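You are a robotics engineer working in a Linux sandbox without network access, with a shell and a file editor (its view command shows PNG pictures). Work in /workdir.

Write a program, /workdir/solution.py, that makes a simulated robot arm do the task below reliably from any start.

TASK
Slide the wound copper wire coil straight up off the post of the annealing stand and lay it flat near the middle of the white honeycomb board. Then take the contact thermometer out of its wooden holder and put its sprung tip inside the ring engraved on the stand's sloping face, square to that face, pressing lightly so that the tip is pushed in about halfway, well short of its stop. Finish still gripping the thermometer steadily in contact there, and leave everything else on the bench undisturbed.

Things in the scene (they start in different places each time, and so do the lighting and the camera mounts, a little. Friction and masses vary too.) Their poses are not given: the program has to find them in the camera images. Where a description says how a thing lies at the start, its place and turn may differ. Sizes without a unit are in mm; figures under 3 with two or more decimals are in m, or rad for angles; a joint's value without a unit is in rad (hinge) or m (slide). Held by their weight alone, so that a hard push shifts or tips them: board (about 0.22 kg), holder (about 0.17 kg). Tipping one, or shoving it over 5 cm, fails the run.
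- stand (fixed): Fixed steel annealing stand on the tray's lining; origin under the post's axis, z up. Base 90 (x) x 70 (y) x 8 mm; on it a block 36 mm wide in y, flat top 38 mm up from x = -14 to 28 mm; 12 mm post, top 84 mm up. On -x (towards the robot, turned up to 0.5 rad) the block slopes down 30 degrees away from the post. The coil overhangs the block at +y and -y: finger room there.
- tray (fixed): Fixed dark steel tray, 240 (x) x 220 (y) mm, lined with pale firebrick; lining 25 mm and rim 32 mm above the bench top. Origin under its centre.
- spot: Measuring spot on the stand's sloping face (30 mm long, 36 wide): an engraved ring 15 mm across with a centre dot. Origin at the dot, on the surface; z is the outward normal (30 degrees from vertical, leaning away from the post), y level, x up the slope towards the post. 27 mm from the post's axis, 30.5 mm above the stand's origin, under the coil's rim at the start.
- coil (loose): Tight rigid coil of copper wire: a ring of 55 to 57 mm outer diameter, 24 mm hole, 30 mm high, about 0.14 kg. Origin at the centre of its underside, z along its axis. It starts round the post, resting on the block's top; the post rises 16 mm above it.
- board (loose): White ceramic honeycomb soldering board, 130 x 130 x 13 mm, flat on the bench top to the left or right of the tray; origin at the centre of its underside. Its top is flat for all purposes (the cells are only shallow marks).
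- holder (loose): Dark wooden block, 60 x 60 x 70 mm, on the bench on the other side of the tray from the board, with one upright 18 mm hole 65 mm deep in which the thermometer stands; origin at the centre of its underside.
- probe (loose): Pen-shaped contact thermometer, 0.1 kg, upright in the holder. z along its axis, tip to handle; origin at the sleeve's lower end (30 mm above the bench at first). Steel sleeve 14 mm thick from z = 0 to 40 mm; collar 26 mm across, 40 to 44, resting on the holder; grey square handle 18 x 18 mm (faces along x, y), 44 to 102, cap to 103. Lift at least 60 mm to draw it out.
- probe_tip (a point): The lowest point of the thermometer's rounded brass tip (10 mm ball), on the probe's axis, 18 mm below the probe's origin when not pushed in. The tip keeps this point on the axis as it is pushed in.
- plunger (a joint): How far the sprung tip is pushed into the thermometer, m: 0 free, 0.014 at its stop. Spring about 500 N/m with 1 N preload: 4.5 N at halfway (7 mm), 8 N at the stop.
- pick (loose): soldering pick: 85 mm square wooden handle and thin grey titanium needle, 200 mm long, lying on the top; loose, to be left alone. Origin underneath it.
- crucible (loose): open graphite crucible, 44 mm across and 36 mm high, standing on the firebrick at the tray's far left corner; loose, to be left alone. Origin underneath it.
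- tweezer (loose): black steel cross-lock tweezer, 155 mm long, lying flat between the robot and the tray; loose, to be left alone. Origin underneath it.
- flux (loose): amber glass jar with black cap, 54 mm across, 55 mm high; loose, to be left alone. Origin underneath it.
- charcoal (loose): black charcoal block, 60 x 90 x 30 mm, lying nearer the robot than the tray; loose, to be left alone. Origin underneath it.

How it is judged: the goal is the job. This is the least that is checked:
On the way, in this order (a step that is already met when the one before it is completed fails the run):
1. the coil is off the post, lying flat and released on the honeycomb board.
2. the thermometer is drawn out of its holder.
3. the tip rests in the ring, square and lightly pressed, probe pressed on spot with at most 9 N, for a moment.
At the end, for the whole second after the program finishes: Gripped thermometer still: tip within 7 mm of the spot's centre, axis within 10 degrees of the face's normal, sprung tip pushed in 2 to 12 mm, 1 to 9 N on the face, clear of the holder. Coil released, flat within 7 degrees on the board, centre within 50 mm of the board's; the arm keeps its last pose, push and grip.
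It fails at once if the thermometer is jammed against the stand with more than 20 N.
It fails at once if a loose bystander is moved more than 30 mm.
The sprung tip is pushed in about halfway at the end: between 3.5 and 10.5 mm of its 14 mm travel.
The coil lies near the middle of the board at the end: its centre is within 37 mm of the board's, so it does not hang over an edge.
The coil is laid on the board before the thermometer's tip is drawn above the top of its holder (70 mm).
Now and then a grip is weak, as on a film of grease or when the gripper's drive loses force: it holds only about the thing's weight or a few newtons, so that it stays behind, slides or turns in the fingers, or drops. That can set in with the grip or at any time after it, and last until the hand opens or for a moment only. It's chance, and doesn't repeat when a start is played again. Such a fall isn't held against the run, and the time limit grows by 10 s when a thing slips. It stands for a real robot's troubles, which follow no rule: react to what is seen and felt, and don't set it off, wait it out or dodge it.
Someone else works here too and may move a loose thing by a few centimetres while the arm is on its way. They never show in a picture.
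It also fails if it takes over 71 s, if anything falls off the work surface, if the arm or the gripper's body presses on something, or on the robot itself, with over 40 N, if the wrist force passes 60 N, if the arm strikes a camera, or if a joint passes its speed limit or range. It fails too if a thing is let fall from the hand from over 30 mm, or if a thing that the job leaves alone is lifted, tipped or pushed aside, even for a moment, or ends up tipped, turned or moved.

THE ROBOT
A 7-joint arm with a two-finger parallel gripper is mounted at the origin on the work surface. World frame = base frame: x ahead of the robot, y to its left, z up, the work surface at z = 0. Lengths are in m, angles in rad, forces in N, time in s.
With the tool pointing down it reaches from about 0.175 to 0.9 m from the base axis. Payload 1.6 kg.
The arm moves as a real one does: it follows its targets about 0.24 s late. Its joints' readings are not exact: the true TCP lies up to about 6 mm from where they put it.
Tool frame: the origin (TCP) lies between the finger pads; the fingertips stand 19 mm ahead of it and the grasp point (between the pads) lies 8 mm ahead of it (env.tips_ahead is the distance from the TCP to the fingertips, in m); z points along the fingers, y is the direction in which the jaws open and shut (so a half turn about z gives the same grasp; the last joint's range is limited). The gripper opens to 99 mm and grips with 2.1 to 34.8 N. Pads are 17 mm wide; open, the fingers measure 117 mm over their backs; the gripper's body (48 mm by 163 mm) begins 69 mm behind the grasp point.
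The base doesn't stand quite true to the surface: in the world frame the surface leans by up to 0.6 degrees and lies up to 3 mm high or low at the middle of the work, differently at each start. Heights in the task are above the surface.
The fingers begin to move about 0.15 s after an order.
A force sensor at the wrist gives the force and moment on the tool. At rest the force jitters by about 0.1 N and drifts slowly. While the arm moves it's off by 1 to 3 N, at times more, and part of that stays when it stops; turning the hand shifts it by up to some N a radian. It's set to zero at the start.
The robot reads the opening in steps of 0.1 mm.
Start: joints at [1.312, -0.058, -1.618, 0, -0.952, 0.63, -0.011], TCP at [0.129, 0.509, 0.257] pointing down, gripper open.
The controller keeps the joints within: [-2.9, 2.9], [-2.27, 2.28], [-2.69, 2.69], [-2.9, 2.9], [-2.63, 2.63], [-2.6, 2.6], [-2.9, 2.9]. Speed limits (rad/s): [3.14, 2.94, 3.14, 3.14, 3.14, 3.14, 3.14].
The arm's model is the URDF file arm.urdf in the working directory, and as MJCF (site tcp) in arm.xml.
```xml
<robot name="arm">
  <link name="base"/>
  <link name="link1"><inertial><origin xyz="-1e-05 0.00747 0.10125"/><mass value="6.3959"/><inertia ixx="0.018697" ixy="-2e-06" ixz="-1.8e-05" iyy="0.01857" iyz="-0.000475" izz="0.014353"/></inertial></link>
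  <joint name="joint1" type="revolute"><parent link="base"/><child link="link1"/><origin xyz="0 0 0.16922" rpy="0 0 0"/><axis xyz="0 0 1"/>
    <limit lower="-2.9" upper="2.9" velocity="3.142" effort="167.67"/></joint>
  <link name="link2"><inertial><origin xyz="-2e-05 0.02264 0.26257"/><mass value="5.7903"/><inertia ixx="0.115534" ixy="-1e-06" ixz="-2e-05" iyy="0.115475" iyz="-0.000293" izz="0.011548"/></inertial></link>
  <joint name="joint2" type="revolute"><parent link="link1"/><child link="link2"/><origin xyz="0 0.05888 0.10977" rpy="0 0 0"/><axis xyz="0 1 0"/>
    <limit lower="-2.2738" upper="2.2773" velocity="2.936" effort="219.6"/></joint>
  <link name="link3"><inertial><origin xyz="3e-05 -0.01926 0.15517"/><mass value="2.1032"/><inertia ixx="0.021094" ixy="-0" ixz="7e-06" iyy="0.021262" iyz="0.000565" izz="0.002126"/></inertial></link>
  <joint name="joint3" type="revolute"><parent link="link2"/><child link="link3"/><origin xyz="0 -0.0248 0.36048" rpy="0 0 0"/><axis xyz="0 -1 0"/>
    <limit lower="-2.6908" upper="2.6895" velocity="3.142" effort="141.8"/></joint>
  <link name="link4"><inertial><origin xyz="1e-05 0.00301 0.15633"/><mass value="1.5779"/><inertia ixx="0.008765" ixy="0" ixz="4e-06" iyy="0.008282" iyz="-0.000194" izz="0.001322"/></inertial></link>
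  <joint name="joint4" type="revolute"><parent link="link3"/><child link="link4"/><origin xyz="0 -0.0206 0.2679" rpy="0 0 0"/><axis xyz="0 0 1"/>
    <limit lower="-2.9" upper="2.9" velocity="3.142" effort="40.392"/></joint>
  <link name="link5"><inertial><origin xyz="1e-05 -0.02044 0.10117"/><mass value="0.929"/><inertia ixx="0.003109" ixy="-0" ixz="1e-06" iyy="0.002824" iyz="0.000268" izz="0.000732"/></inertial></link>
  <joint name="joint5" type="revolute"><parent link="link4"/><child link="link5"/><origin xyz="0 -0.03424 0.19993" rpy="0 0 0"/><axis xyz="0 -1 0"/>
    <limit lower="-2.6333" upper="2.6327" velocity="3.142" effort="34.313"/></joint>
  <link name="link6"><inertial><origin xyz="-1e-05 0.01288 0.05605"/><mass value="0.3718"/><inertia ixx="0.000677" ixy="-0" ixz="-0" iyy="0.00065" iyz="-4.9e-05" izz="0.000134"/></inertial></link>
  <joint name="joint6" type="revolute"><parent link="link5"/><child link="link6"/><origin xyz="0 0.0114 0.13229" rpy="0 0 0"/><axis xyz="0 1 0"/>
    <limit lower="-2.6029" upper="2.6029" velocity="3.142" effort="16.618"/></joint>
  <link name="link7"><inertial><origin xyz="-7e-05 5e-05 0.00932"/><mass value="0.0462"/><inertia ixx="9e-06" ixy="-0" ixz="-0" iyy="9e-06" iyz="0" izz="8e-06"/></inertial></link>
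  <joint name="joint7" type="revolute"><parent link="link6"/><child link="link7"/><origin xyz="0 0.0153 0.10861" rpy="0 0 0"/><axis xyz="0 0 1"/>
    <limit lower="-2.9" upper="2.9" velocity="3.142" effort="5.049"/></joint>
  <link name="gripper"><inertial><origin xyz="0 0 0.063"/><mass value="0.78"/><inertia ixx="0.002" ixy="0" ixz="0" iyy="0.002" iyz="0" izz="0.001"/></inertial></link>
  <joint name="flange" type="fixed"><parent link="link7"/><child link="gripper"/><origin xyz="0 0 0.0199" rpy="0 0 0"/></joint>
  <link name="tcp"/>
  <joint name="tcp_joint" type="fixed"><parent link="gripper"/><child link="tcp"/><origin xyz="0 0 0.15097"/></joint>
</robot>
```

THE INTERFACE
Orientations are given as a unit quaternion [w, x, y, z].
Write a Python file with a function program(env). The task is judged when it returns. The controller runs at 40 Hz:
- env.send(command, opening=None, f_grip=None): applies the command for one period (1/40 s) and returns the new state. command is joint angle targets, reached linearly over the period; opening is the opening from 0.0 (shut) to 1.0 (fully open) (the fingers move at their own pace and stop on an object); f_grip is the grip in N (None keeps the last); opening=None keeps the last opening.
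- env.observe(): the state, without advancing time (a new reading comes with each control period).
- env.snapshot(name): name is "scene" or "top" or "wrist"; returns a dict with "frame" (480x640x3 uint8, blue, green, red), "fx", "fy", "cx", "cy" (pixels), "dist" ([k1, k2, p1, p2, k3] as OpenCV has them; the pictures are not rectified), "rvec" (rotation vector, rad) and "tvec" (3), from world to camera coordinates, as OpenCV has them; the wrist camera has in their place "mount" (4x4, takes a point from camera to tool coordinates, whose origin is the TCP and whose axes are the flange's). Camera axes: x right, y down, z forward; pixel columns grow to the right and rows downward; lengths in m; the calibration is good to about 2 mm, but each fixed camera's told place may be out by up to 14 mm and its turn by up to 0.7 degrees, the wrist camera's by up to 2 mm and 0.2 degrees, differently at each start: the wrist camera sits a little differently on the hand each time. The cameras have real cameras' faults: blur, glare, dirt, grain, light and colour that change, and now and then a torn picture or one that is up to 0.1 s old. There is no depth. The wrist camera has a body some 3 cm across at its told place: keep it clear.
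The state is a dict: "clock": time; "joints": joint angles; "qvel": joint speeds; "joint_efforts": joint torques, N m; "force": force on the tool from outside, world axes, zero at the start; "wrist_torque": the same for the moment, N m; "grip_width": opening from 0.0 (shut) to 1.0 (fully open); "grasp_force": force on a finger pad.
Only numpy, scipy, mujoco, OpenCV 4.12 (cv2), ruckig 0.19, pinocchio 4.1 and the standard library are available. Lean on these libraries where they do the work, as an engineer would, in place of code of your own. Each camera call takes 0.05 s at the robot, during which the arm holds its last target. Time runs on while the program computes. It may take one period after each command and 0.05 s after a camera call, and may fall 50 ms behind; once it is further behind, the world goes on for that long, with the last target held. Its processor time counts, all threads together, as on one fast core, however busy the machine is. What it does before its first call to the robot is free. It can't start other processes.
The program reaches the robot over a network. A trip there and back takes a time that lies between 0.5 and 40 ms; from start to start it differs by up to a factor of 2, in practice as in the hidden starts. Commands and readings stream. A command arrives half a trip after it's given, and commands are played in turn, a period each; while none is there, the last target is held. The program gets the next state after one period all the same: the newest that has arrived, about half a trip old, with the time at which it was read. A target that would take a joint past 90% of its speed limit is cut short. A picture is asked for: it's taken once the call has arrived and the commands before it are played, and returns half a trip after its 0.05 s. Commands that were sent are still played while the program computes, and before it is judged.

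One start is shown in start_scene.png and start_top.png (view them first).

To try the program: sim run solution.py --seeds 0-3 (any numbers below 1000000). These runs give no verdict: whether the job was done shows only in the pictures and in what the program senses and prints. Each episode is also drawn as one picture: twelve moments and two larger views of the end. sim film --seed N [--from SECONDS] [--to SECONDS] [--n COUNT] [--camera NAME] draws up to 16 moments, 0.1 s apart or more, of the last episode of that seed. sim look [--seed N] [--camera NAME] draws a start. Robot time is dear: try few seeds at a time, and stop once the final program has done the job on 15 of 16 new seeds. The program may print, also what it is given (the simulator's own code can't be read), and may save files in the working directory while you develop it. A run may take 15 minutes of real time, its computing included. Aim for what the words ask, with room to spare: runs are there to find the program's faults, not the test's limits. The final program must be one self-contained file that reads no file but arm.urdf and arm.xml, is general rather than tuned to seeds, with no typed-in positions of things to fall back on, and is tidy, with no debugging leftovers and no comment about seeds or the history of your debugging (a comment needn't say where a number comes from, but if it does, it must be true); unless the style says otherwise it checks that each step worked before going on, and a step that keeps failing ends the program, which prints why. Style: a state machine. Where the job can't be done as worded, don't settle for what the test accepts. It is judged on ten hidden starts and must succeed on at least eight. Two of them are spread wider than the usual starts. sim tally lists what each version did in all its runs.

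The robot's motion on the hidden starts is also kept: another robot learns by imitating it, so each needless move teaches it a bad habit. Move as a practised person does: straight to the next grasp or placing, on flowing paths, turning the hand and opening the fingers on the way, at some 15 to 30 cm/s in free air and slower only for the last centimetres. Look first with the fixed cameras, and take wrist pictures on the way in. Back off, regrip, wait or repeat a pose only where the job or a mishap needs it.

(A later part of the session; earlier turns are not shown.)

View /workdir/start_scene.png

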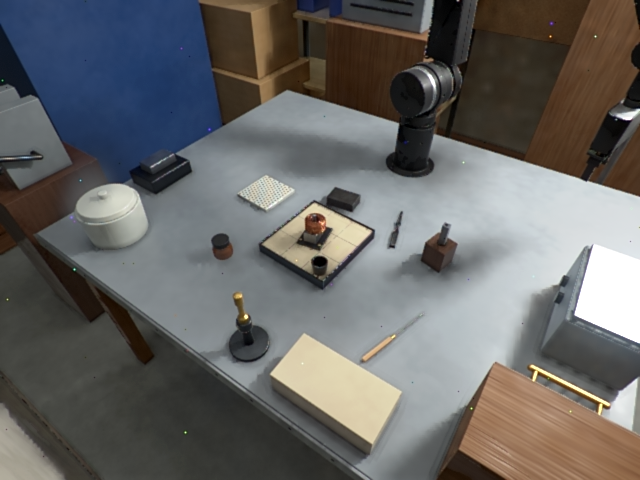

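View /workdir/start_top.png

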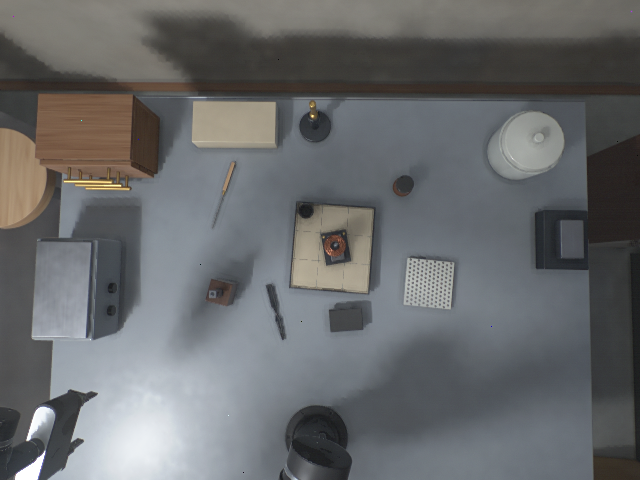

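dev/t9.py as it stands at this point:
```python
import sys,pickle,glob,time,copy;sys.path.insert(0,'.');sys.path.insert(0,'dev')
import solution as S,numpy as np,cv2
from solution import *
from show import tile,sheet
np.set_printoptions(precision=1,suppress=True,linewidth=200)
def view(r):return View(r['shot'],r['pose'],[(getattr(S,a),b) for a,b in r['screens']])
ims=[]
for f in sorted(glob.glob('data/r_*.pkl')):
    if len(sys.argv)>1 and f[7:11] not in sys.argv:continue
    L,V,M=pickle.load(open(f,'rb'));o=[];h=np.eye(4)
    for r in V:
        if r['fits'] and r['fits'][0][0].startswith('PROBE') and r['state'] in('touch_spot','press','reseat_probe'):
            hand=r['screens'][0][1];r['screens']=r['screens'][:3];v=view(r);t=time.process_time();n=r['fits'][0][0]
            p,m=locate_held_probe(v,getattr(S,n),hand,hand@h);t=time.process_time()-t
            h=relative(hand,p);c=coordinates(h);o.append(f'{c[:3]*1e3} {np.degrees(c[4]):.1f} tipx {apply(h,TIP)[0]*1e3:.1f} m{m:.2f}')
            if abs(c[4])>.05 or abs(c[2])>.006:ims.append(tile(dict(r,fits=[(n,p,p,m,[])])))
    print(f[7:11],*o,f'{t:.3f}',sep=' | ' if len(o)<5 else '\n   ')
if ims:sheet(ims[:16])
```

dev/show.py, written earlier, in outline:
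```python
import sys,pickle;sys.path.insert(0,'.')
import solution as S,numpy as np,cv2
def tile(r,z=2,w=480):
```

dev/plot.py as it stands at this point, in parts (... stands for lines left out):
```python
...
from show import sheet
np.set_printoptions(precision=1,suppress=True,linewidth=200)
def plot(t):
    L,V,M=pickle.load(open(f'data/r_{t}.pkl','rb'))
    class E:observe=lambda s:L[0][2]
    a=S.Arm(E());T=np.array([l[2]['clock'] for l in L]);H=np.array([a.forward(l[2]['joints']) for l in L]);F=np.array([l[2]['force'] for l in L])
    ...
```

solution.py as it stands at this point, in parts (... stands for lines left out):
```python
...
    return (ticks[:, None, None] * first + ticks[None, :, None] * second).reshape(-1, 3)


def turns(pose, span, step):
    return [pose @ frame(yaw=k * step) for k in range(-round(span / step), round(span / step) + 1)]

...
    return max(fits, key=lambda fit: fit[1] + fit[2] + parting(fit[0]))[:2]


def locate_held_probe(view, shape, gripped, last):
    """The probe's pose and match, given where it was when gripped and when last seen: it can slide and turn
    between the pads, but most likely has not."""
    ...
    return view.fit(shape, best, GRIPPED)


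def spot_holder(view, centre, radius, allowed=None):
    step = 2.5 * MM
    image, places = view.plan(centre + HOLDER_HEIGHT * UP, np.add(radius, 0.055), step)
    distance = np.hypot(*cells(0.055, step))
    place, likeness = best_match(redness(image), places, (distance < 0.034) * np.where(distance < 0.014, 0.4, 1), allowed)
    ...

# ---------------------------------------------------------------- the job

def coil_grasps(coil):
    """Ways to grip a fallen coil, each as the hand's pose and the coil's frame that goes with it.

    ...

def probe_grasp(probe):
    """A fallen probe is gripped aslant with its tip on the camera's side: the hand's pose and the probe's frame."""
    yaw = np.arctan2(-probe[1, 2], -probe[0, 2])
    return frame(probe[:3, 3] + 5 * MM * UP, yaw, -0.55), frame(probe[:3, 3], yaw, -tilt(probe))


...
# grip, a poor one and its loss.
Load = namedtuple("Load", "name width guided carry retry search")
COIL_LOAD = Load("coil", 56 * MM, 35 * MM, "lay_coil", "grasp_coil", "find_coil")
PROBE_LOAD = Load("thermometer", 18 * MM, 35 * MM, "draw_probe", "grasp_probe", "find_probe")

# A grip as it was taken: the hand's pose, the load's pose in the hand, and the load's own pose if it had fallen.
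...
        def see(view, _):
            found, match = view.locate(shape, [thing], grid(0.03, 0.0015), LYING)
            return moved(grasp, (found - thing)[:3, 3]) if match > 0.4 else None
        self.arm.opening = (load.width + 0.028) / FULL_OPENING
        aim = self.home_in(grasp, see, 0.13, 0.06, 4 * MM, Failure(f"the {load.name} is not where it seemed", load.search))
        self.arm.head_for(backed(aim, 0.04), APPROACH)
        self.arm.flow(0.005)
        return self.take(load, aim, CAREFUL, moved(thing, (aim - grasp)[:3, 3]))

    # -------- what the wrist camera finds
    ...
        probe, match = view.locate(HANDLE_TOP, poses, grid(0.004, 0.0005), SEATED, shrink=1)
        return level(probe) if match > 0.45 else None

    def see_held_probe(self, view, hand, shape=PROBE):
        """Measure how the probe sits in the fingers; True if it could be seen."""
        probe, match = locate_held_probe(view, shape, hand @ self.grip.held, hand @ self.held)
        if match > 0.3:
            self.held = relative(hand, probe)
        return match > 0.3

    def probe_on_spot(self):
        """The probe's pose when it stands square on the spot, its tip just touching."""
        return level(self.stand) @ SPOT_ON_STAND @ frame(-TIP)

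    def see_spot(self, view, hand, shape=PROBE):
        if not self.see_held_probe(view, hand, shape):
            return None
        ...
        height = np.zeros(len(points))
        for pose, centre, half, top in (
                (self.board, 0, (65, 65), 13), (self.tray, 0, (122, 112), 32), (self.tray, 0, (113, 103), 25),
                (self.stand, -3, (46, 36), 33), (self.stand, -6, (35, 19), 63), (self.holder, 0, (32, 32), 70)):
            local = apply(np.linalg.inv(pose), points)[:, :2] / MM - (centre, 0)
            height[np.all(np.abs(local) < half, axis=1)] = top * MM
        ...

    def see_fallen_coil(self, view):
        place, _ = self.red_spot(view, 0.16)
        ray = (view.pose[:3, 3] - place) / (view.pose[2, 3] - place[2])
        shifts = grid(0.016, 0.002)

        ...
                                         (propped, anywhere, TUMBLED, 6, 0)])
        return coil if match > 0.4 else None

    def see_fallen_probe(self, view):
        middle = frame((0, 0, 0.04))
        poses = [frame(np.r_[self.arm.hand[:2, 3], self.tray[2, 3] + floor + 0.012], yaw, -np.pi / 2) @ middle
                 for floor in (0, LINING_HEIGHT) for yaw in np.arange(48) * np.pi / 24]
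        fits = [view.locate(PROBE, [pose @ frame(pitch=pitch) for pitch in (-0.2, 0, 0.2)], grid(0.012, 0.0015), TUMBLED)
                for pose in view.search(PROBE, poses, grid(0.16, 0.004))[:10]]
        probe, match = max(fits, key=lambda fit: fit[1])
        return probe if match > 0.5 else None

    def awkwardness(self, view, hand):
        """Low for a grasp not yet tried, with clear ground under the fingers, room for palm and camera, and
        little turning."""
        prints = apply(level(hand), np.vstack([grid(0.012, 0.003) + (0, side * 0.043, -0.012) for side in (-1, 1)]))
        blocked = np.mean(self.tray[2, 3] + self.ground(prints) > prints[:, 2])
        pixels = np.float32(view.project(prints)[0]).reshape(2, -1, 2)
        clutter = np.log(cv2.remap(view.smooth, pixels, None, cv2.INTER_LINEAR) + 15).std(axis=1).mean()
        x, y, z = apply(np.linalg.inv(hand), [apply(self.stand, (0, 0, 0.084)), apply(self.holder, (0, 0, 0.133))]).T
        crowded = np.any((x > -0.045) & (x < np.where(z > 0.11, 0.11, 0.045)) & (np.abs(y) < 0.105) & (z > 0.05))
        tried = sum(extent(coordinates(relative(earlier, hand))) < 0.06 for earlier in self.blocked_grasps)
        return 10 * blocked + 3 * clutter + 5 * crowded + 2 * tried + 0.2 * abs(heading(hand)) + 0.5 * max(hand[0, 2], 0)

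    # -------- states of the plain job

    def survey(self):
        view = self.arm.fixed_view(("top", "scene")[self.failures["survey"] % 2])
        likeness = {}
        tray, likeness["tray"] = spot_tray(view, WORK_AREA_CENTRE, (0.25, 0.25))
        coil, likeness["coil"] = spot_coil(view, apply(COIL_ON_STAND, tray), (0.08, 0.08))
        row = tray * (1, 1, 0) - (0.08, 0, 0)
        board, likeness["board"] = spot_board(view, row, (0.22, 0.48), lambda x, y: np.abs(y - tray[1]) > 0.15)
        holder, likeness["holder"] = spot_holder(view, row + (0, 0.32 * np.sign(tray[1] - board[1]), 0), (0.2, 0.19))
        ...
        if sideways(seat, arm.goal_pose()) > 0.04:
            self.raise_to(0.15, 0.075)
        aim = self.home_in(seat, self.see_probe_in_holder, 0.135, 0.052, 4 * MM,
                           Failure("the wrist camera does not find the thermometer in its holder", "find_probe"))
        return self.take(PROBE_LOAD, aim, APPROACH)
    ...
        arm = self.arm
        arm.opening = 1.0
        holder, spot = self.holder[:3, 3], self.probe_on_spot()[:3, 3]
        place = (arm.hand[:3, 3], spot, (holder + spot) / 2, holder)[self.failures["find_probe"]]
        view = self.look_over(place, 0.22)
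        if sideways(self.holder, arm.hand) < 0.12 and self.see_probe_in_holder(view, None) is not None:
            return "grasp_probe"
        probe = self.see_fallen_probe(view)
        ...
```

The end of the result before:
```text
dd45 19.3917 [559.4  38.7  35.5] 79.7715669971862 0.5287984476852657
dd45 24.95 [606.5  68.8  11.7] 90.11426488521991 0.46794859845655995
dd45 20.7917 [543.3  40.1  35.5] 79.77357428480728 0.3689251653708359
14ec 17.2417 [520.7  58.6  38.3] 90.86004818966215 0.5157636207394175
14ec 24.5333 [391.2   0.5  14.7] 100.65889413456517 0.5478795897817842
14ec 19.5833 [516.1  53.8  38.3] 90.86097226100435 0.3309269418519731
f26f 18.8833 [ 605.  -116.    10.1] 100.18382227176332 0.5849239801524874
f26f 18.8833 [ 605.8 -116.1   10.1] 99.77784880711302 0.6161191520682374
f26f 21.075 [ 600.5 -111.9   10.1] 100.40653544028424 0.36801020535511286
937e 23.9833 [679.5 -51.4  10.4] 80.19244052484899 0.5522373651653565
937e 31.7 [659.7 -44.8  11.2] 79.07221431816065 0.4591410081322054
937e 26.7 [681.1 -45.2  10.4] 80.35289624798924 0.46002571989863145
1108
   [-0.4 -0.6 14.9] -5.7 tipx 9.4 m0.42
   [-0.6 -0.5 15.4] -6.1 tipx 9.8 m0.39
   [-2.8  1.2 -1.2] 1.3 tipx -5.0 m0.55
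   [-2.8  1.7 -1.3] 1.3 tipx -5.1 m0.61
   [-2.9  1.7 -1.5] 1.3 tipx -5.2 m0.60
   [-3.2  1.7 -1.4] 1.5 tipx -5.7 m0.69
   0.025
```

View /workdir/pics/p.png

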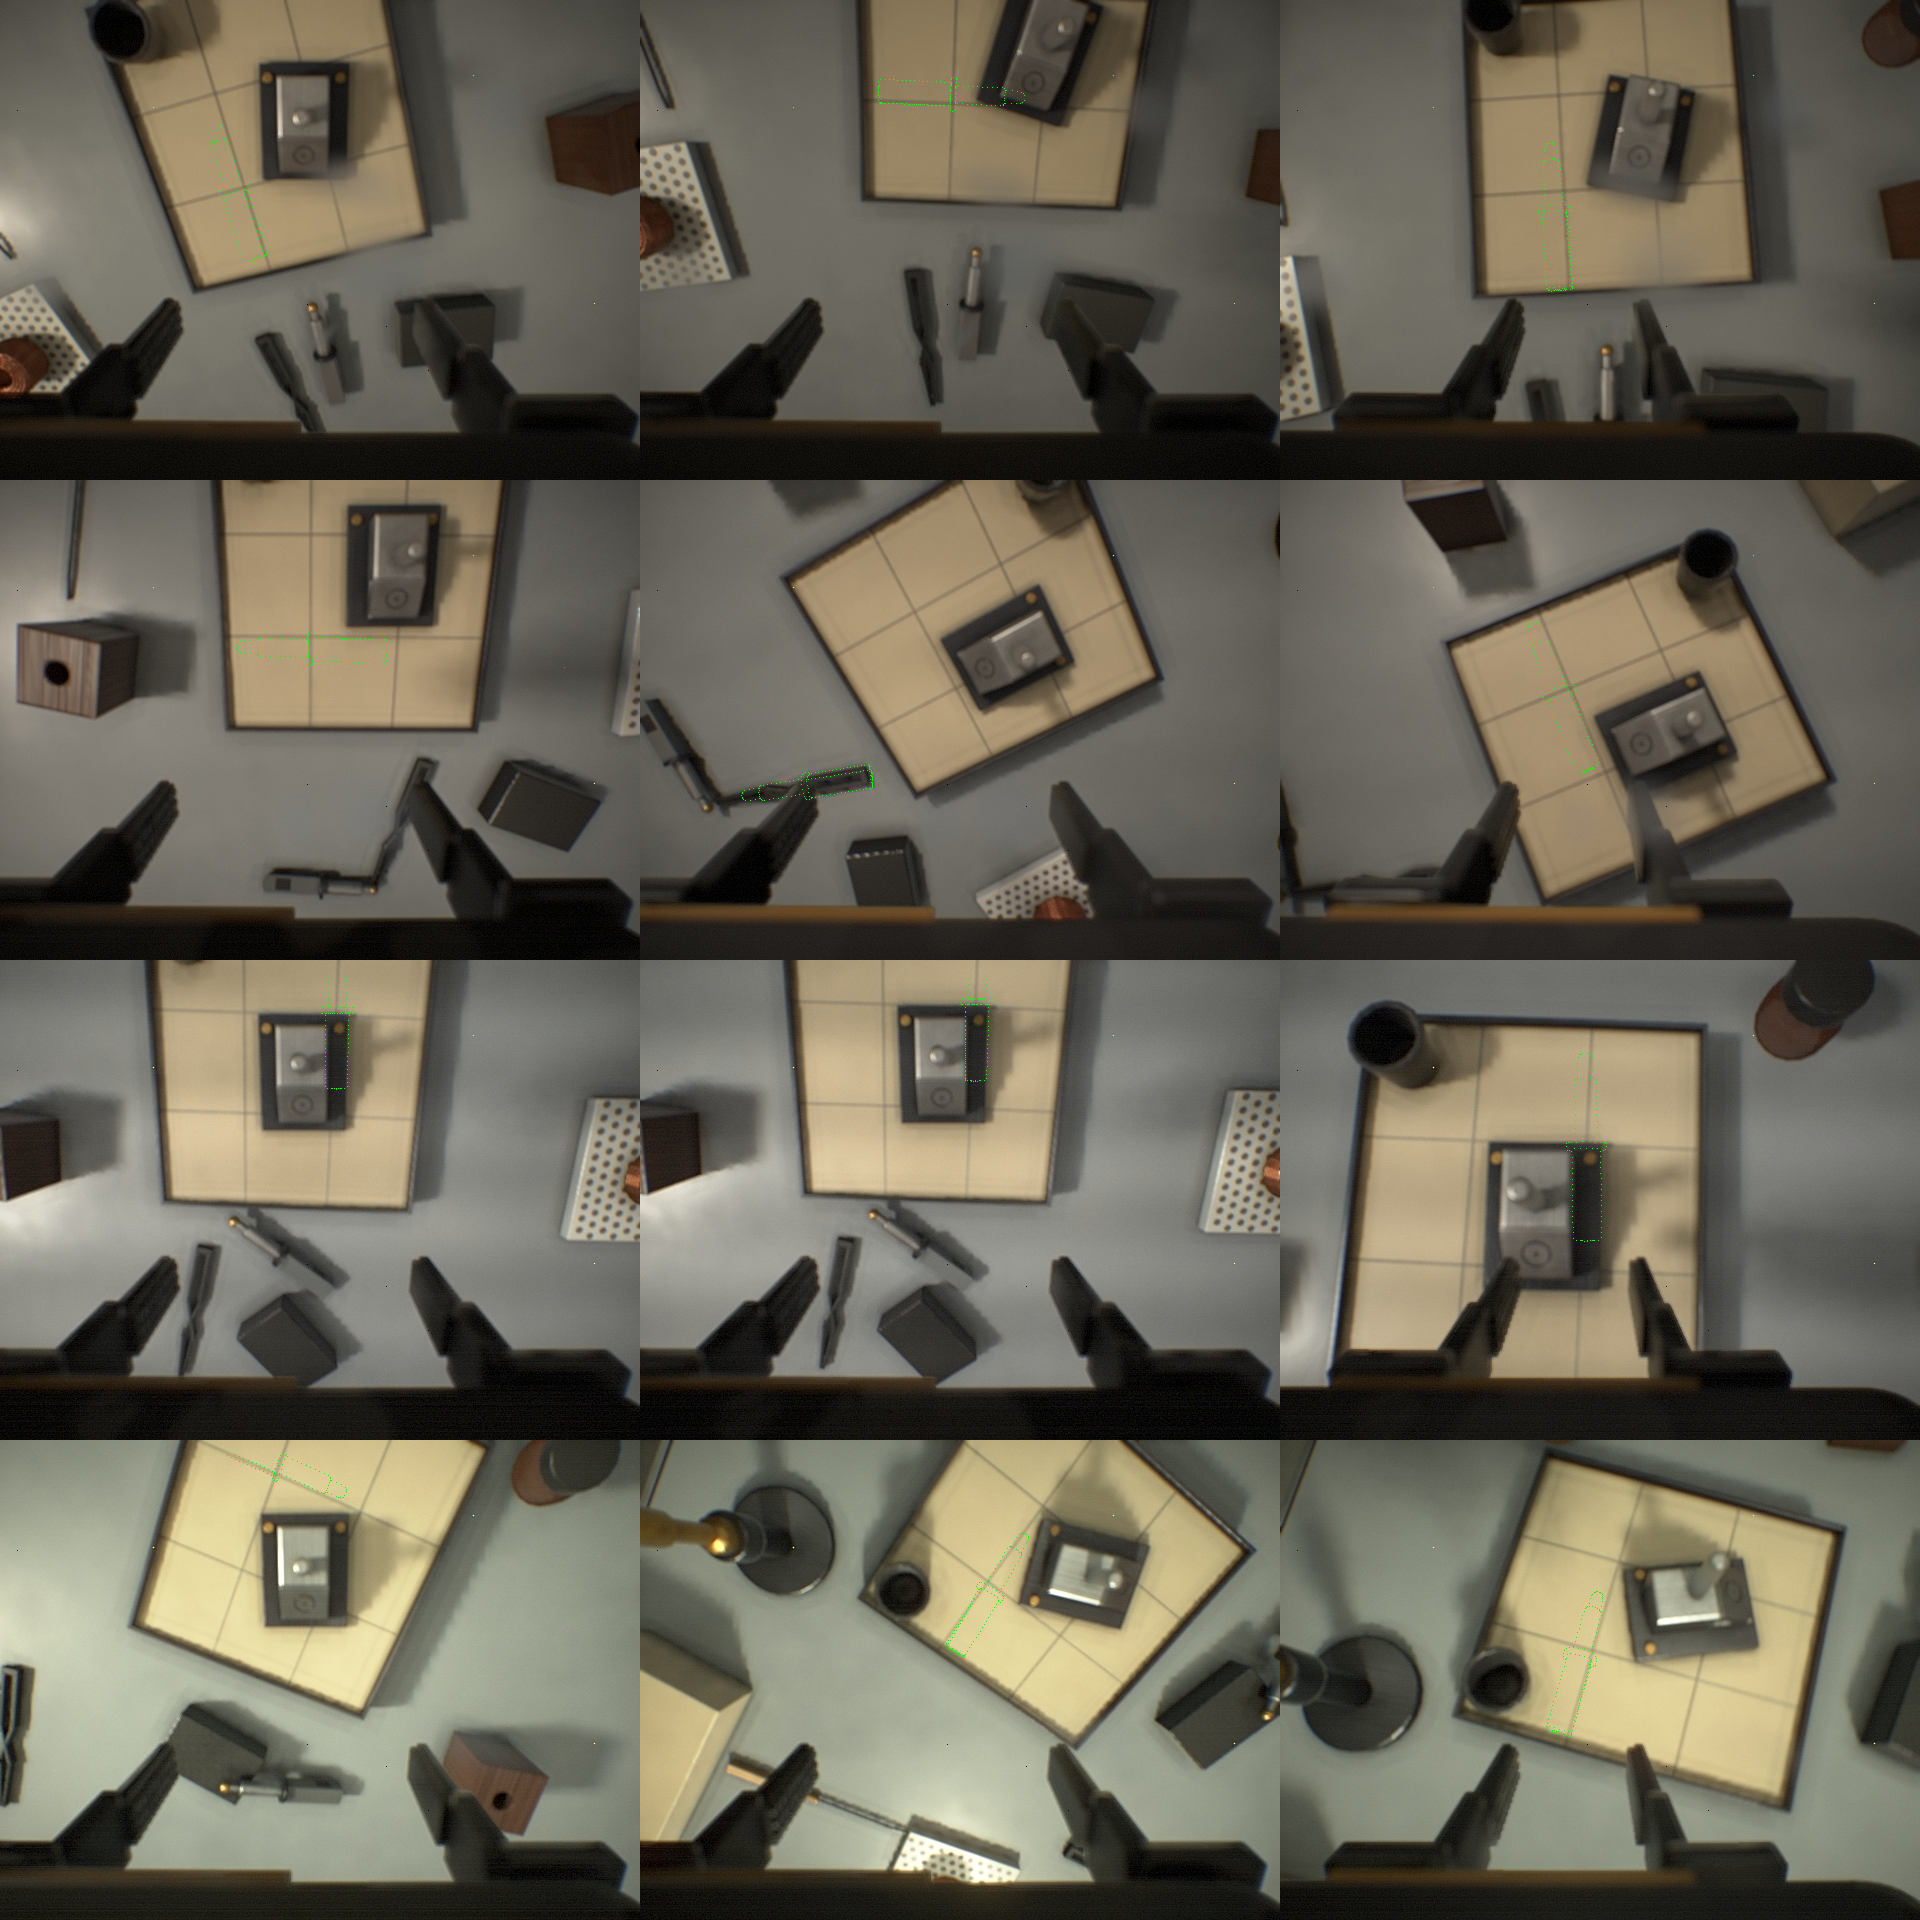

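```bash
cd /workdir; python - <<'E'
s=open('solution.py').read()
def rep(a,b):
    global s
    assert s.count(a)==1,(s.count(a),a)
    s=s.replace(a,b)
def between(a,b,new):
    global s
    i=s.index(a);j=s.index(b,i);s=s[:i]+new+s[j:]
rep("def turns(",'''def twists(x=0, y=0, z=0, about_x=0, about_y=0):
    """Every combination of the given shifts (mm) and turns (degrees)."""
    steps = np.stack(np.meshgrid(x, y, z, about_x, about_y, 0), axis=-1).reshape(-1, 6)
    return steps * np.repeat([MM, np.pi / 180], 3)


def turns(''')
between("def locate_held_probe(","\n\ndef spot_holder(",'''def locate_held_probe(view, shape, gripped, last, play):
    """The probe's pose and match, given where it was when gripped (give or take `play` mm) and when last seen.

    It can slide and turn between the pads, but most likely has not."""
    def merit(result):
        return result[0] - 0.1 * result[1]
    last = view.scan(shape, [last], twists(x=np.arange(-3, 3.1, 0.5), y=np.arange(-3, 3.1, 0.5)), shrink=1)[0][2]
    stayed = view.fit(shape, last, GRIPPED)
    gripped = gripped @ frame((0, relative(gripped, stayed[0])[1, 3], 0))
    poses = [gripped @ frame(pitch=pitch) for pitch in np.arange(-0.12, 0.62, 0.12)]
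    rough = view.scan(shape, poses, twists(x=np.arange(-play, play + 1, 2), z=np.arange(-26, 27, 2), about_y=np.arange(-3, 4)))
    starts = [stayed[0]] + [pose for *_, pose in sorted(rough, key=merit)[-2:]]
    fine = view.scan(shape, starts, twists(x=(-0.6, 0, 0.6), z=np.arange(-2, 3), about_y=np.arange(-1, 1.1, 0.5)), shrink=1)
    best = max(fine, key=merit)
    ends = [view.project(apply(pose, [TIP, 22 * MM * UP]))[0] for pose in (stayed[0], best[2])]
    if merit(best) < 1.12 * merit(fine[0]) or np.abs(ends[0] - ends[1]).max() < 3.5:
        return stayed
    return view.fit(shape, best[2], GRIPPED)


def brass_spots(view, centre, count):
    """The places, level with `centre`, that look most like the probe's brass ball."""
    image, places = view.plan(centre, (0.26, 0.3), 1.5 * MM)
    warmth = (image[..., 2] - image[..., 0]) / (image.mean(axis=2) + 25)
    spots = cv2.GaussianBlur(warmth, (0, 0), 1.8) - cv2.morphologyEx(cv2.GaussianBlur(warmth, (0, 0), 1.8), cv2.MORPH_OPEN, np.ones((11, 11)))
    peaks = (spots == cv2.dilate(spots, np.ones((11, 11)))) & (spots > 0.1)
    places = places[peaks][np.argsort(-spots[peaks])]
    return places[~view.hidden(places)][:count]


def probe_likeness(view, pose):
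    """High where a grey body with a dark collar lies along the pose."""
    def colours(heights, lift):
        upwards = UP - pose[:3, 2] * pose[2, 2]
        pixels = view.project(apply(pose, np.outer(heights, UP) * MM) + lift * MM * upwards)[0]
        return cv2.remap(view.smooth, np.float32(pixels[None]), None, cv2.INTER_LINEAR)[0]
    sleeve, handle = colours(np.arange(-75, -46, 4), 6), colours(np.arange(-30, 20, 4), 8)
    collar = colours(np.arange(-42, -33), 12).mean(axis=1).min()
    body = np.r_[sleeve, handle]
    contrast = 1 - (collar + 10) / (min(np.median(sleeve), np.median(handle)) + 10)
    tint = np.mean(np.abs(body[:, 2] - body[:, 0]) / (body.mean(axis=1) + 25))
    return np.clip(contrast, -0.2, 0.3) - 2 * max(tint - 0.12, 0)
''')
between("    def see_held_probe(","    def probe_on_spot",'''    def see_held_probe(self, view, hand, shape=PROBE):
        """Measure how the probe sits in the fingers; True if it could be seen."""
        unmeasured = self.grip.fallen is not None
        probe, match = locate_held_probe(view, shape, hand @ self.grip.held, hand @ self.held, 10 if unmeasured else 2)
        if match < 0.35:
            return False
        self.held = relative(hand, probe)
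        if unmeasured:
            self.grip = self.grip._replace(held=self.held, fallen=None)
        return True

''')
between("    def see_fallen_probe(","    def awkwardness",'''    def see_fallen_probe(self, view):
        """The pose of a probe that lies near the hand, searched for round its brass ball, or None."""
        bench = self.tray[2, 3]

        def lying(place, yaw, ball_height, grip_height=None):
            ball = place + (bench + ball_height - place[2]) * line_of_sight(view, place)
            if grip_height is None:
                grip_height = self.ground(apply(frame(ball, yaw), [(-0.093, 0, 0)]))[0] + 0.011
            lean = np.arccos(np.clip((grip_height - ball_height) / 0.093, -0.6, 0.6))
            return frame(ball, yaw, -lean) @ frame((0, 0, 0.093))

        def ranked(results):
            return sorted(((score / max(length, 200) + probe_likeness(view, pose), pose, place)
                           for (score, length, pose), place in results), key=lambda entry: -entry[0])
        wobble = twists(y=np.arange(-9, 10), z=(-3, 0, 3), about_x=np.arange(-6, 7, 1.5))
        rough = []
        for place in brass_spots(view, np.r_[self.arm.hand[:2, 3], 0.02], 6):
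            height = self.ground(place[None])[0] + 0.012
            poses = [lying(place, yaw, height, height) for yaw in np.arange(36) * np.pi / 18]
            rough += [(result, place) for result in view.scan(PROBE, poses, wobble)]
        fine = []
        for _, pose, place in ranked(rough)[:3]:
            poses = [lying(place, tipwards(pose), height) for height in (0.006, 0.016, 0.031, 0.04)]
            fine += [(result, place) for result in view.scan(PROBE, poses, wobble / 2, shrink=1)]
        if not fine or ranked(fine)[0][0] < 0.4:
            return None
        return view.fit(PROBE, ranked(fine)[0][1], LYING)[0]

''')
rep("        ray = (view.pose[:3, 3] - place) / (view.pose[2, 3] - place[2])","        ray = line_of_sight(view, place)")
rep("def coil_grasps(",'''def line_of_sight(view, place):
    """The step towards the camera that rises by one metre."""
    return (view.pose[:3, 3] - place) / (view.pose[2, 3] - place[2])


def tipwards(probe):
    return np.arctan2(-probe[1, 2], -probe[0, 2])


def coil_grasps(''')
rep("    yaw = np.arctan2(-probe[1, 2], -probe[0, 2])\n","    yaw = tipwards(probe)\n")
rep("(self.holder, 0, (32, 32), 70)):","(self.stand, 0, (7, 7), 109),\n                (self.holder, 0, (32, 32), 70)):")
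rep('''        self.arm.opening = (load.width + 0.028) / FULL_OPENING
        aim = self.home_in(grasp, see, 0.13, 0.06, 4 * MM, Failure(f"the {load.name} is not where it seemed", load.search))
        self.arm.head_for(backed(aim, 0.04), APPROACH)
        self.arm.flow(0.005)
''','''        self.arm.opening = (load.width + 0.022) / FULL_OPENING
        tallest = self.ground(grasp[:3, 3] + grid(0.06, 0.01)).max()
        clear = max(0.035, tallest + 0.02 - grasp[2, 3])
        aim = self.home_in(grasp, see, clear + 0.09, clear + 0.025, 4 * MM,
                           Failure(f"the {load.name} is not where it seemed", load.search))
        self.arm.head_for(backed(aim, clear), APPROACH)
        self.arm.flow(0.003)
''')
between("        place = (arm.hand[:3, 3], spot","        if sideways(self.holder, arm.hand)",'''        place = (arm.hand[:3, 3], 0.75 * spot, 0.4 * (holder + spot), holder)[self.failures["find_probe"]]
        view = self.look_over(place, 0.22)
''')
open('solution.py','w').write(s)
t=open('dev/t9.py').read()
t=t.replace("hand@h)","hand@h,2)")
open('dev/t9.py','w').write(t)
E
python dev/t9.py | grep -v '^   '; python dev/t9.py 1108 b8da | head -14
cat > dev/t10.py <<'E'
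import sys,pickle,time;sys.path.insert(0,'.');sys.path.insert(0,'dev')
import numpy as np,cv2,solution as S
from show import sheet
np.set_printoptions(precision=1,suppress=True)
ims=[];S.print=print
for t in sys.argv[1:]:
    L,V,M=pickle.load(open(f'data/r_{t}.pkl','rb'))
    class E:
        observe=lambda s:L[0][2]
        snapshot=lambda s,n:V[0]['shot']
    j=S.Job(E());j.survey()
    st=[f[2] for r in V for f in r['fits'] if f[0]=='STAND'][1];sh=(st-j.stand)[:3,3];j.stand=st;j.tray,j.board,j.holder=(S.moved(p,sh) for p in(j.tray,j.board,j.holder))
    for r in [r for r in V if r['state']=='find_probe'][:4]:
        v=S.View(r['shot'],r['pose'],[(getattr(S,a),b) for a,b in r['screens']]);im=v.image.copy();j.arm.hand=r['screens'][0][1]
        t0=time.process_time();p=j.see_fallen_probe(v);t0=time.process_time()-t0
        for u in v.project(np.r_[S.brass_spots(v,np.r_[j.arm.hand[:2,3],.02],6),[[0,0,0]]])[0][:-1]:cv2.circle(im,tuple(u.astype(int)),9,(255,0,255))
        if p is not None:
            print(t,r['t'],p[:3,3]*1e3,np.degrees(S.tilt(p)).round(),round(S.probe_likeness(v,p),2),[round(a/b,2) for a,b,_ in v.scan(S.PROBE,[p],S.twists(),shrink=1)],round(v.fit(S.PROBE,p,S.LYING)[1],2),round(t0,2))
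            for u in v.outline(S.PROBE,p)[0]:cv2.circle(im,tuple(u.round().astype(int)),0,(0,255,0))
        else:print(t,r['t'],None)
        ims.append(im[:430])
sheet(ims,3)
E
python dev/t10.py dd45 14ec f26f 937e
```

View /workdir/pics/z.png

```text
0afa | [ 0.1 -0.9 -0.4] 0.6 tipx -0.9 m0.63 | [ 0.1 -0.8 -0.7] 0.8 tipx -1.3 m0.56 | [-0.1 -0.9 -1.1] 1.1 tipx -2.1 m0.52 | 0.031
0de8 | [-0.1 -0.7  0.7] -0.2 tipx 0.1 m0.62 | [ 0.3 -0.9  1.2] -0.2 tipx 0.5 m0.61 | [ 0.2 -0.7  1.2] 0.4 tipx -0.4 m0.68 | 0.031
1108
13f9 | [-2.3 -0.2  0.1] -0.4 tipx -1.7 m0.53 | [-2.4 -0.1  0.2] -0.3 tipx -1.8 m0.59 | [-2.3 -0.2  0.1] -0.2 tipx -2.0 m0.53 | 0.027
14ec | 0.027
185b | [-0.3 -0.5 -0.2] -0.5 tipx 0.6 m0.59 | [-0.5 -0.6 -0.7] -0.5 tipx 0.2 m0.63 | [-0.6 -0.4 -0.7] -0.1 tipx -0.3 m0.62 | 0.031
1c4d | [-2.5 -0.4  0.5] -3.0 tipx 2.5 m0.49 | [-2.5 -0.2  0.5] -2.8 tipx 2.3 m0.53 | [-2.6 -0.1  0.6] -2.4 tipx 1.6 m0.49 | 0.049
2753 | [-1.8 -0.6 -0.3] -0.5 tipx -1.0 m0.63 | [-2.  -0.6 -0.9] -0.6 tipx -1.0 m0.61 | [-2.2 -0.6 -1.4] -0.2 tipx -1.9 m0.62 | 0.032
2daa | [-1.4 -0.  -0.4] -0.5 tipx -0.6 m0.60 | [-1.6 -0.  -0.6] -0.6 tipx -0.6 m0.60 | [-2.5 -0.1 -0.8] 0.0 tipx -2.5 m0.69 | 0.037
2e74 | 0.037
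4453 | [-1.   1.2 -0.3] -0.4 tipx -0.3 m0.60 | [-1.3  1.1 -1. ] -0.5 tipx -0.3 m0.61 | [-2.4  1.1 -1.1] -1.3 tipx -0.1 m0.57 | 0.034
4bc6 | [-2.2  0.8 -0.2] -0.4 tipx -1.6 m0.62 | [-2.2  0.9 -0.5] -0.3 tipx -1.7 m0.65 | [-2.7  1.  -0.8] 0.7 tipx -4.0 m0.57 | 0.033
937e | [-0.9  0.7  0.4] -0.4 tipx -0.2 m0.56 | [-0.7  0.7  0.5] -0.7 tipx 0.4 m0.58 | 0.035
9957 | [-1.   0.4  0.1] -0.2 tipx -0.7 m0.52 | [-1.   0.3  0.3] -0.4 tipx -0.4 m0.60 | [-2.6  0.6 -5.6] 1.3 tipx -4.8 m0.58 | 0.045
9b35 | [-0.9  0.4 -0.3] -0.2 tipx -0.6 m0.58 | [-1.7  0.6 -0.3] -1.0 tipx 0.1 m0.59 | [-1.9  0.8 -0.3] -1.2 tipx 0.1 m0.55 | 0.033
b8da
bac0 | [-1.7  0.6 -0.2] -0.8 tipx -0.3 m0.48 | [-1.3  0.4 -0.4] -1.2 tipx 0.8 m0.60 | [-1.8  0.6 -0.8] -1.1 tipx 0.1 m0.57 | 0.031
cb88
d2d5 | [-1.5 -0.5 -0.3] -0.0 tipx -1.5 m0.59 | [-1.6 -0.6 -0.5] 0.1 tipx -1.7 m0.65 | [-3.1 -0.8  1.3] -3.3 tipx 2.6 m0.47 | 0.046
d97c | [ 0.  -0.8 -0.1] 0.4 tipx -0.6 m0.62 | [ 0.  -0.5 -0. ] 0.5 tipx -0.9 m0.55 | [-2.8 -0.7  0.7] -3.8 tipx 3.6 m0.52 | 0.039
dbaa | [-0.5  1.1 -0.2] 0.3 tipx -1.0 m0.63 | [-0.6  1.2 -0.2] 0.3 tipx -1.1 m0.60 | [ 0.3  1.2 -0.6] 0.9 tipx -1.3 m0.59 | 0.034
dd45 | [-0.6 -1.4 -0.4] -0.1 tipx -0.5 m0.50 | [-0.7 -1.5 -0.3] -0.4 tipx -0.0 m0.50 | 0.033
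e037 | [-1.9 -0.8  0.1] -0.2 tipx -1.6 m0.62 | [-1.3 -0.6  0.4] 0.2 tipx -1.5 m0.62 | [-1.5 -0.9  0.2] 0.7 tipx -2.6 m0.60 | 0.047
ece9 | [-1.3 -0.2 -0.2] -0.8 tipx 0.1 m0.61 | [-1.5 -0.1 -0.8] -0.9 tipx 0.0 m0.58 | [-1.9 -0.1 -1. ] -0.7 tipx -0.7 m0.65 | 0.032
f26f | [-0.5 -0.5 -0.3] 0.7 tipx -1.6 m0.57 | [-0.6  0.9 -0.7] 0.8 tipx -2.0 m0.22 | [ 5.3 -2.2  7.5] 33.1 tipx -48.2 m0.42 | 0.039
f4cb | [-2.   0.3 -0.4] -0.7 tipx -0.8 m0.56 | [-2.5  0.3 -0.6] -1.2 tipx -0.4 m0.53 | [-2.6  0.5 -0.4] -1.2 tipx -0.6 m0.52 | 0.032
f66b | [-1.2 -0.3 -0.2] -0.2 tipx -0.8 m0.55 | [-1.6 -0.2 -0.7] -0.1 tipx -1.4 m0.64 | [-1.7 -0.2 -0.8] 0.3 tipx -2.1 m0.62 | 0.032
f75e | [-1.8 -1.3  0.2] -0.7 tipx -0.5 m0.60 | [-1.4 -1.3  0.7] -0.9 tipx 0.1 m0.57 | [-1.7 -1.2  0.8] -0.4 tipx -1.0 m0.56 | 0.032
faa5
feaa
1108
   [-1.6  1.7 -0.1] 0.1 tipx -1.8 m0.61
   [-2.   1.7 -0.5] 0.4 tipx -2.6 m0.59
   [-2.6  1.8 -1.1] 1.2 tipx -4.7 m0.66
   [-2.7  1.8 -1.2] 1.3 tipx -5.0 m0.60
   [-2.8  1.8 -1.3] 1.4 tipx -5.2 m0.58
   [-3.3  1.8 -1.6] 1.4 tipx -5.8 m0.67
   0.032
b8da
   [-0.1 -0.8 -0.1] 0.4 tipx -0.9 m0.67
   [ 0.4 -0.5  2.4] 5.9 tipx -9.8 m0.69
   [-2.4 -0.6  3.1] 5.2 tipx -11.3 m0.72
   [-2.  -0.3  5.6] 9.0 tipx -17.3 m0.63
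   [-0.5 -0.4 10. ] 13.5 tipx -23.4 m0.69
dd45 19.3917 [377.7   9.3  11.1] 93.0 0.29 [np.float64(0.41)] 0.46 0.55
dd45 24.95 [378.4   8.7  11.1] 93.0 0.29 [np.float64(0.34)] 0.39 0.32
dd45 26.5333 [378.4   9.5  11.1] 93.0 0.26 [np.float64(0.44)] 0.48 0.41
dd45 28.3167 [604.1 100.4  36.1] 87.0 -0.2 [np.float64(0.2)] 0.29 0.62
14ec 17.2417 [285.5 139.8  12.6] 93.0 0.27 [np.float64(0.36)] 0.37 0.58
14ec 24.5333 [271.4 140.8  12.6] 93.0 0.24 [np.float64(0.49)] 0.59 0.62
14ec 31.8083 [270.6 140.9  12.7] 87.0 0.24 [np.float64(0.52)] 0.54 0.64
14ec 37.875 [270.8 140.   12.6] 87.0 -0.2 [np.float64(0.44)] 0.57 0.49
f26f 18.8833 [404.2 -90.8  11.1] 87.0 0.3 [np.float64(0.35)] 0.52 0.39
937e 16.9833 [ 584.1 -589.7    9.3] 87.0 0.3 [np.float64(0.13)] 0.32 0.56
937e 23.9833 [ 404.7 -215.1    9.3] 93.0 0.3 [np.float64(0.35)] 0.39 0.56
937e 31.7 None
937e 33.725 None
```

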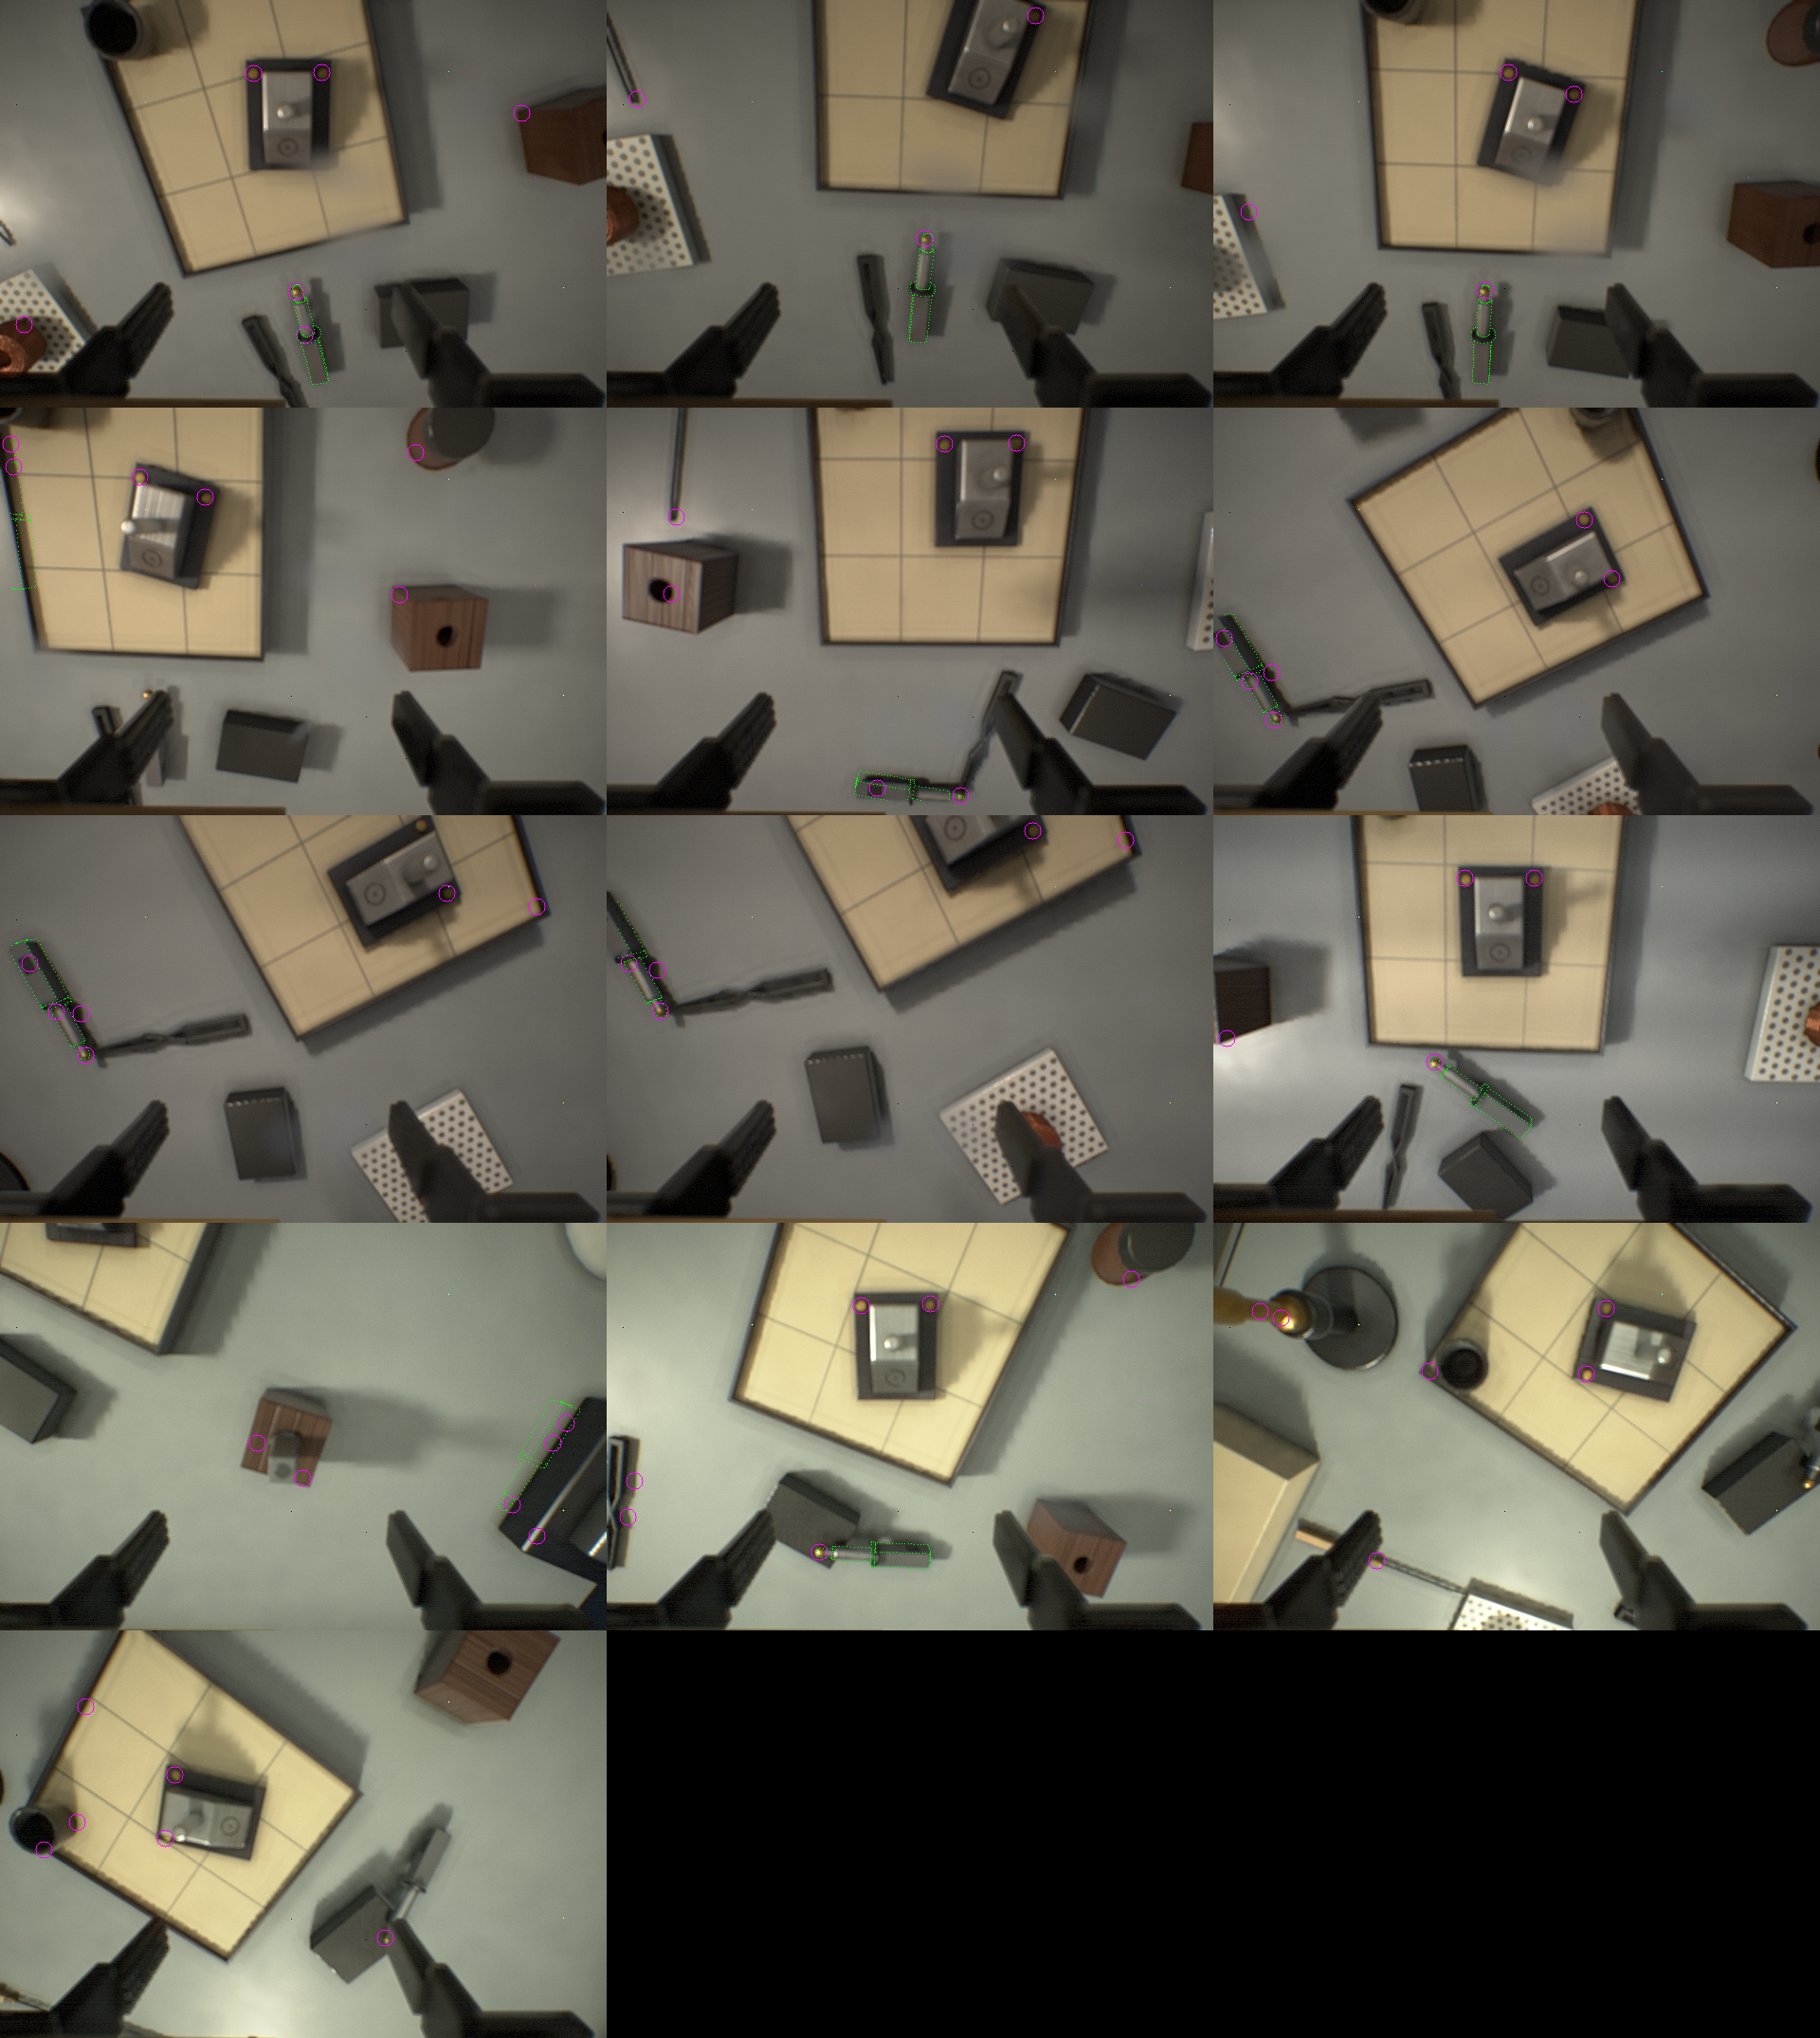

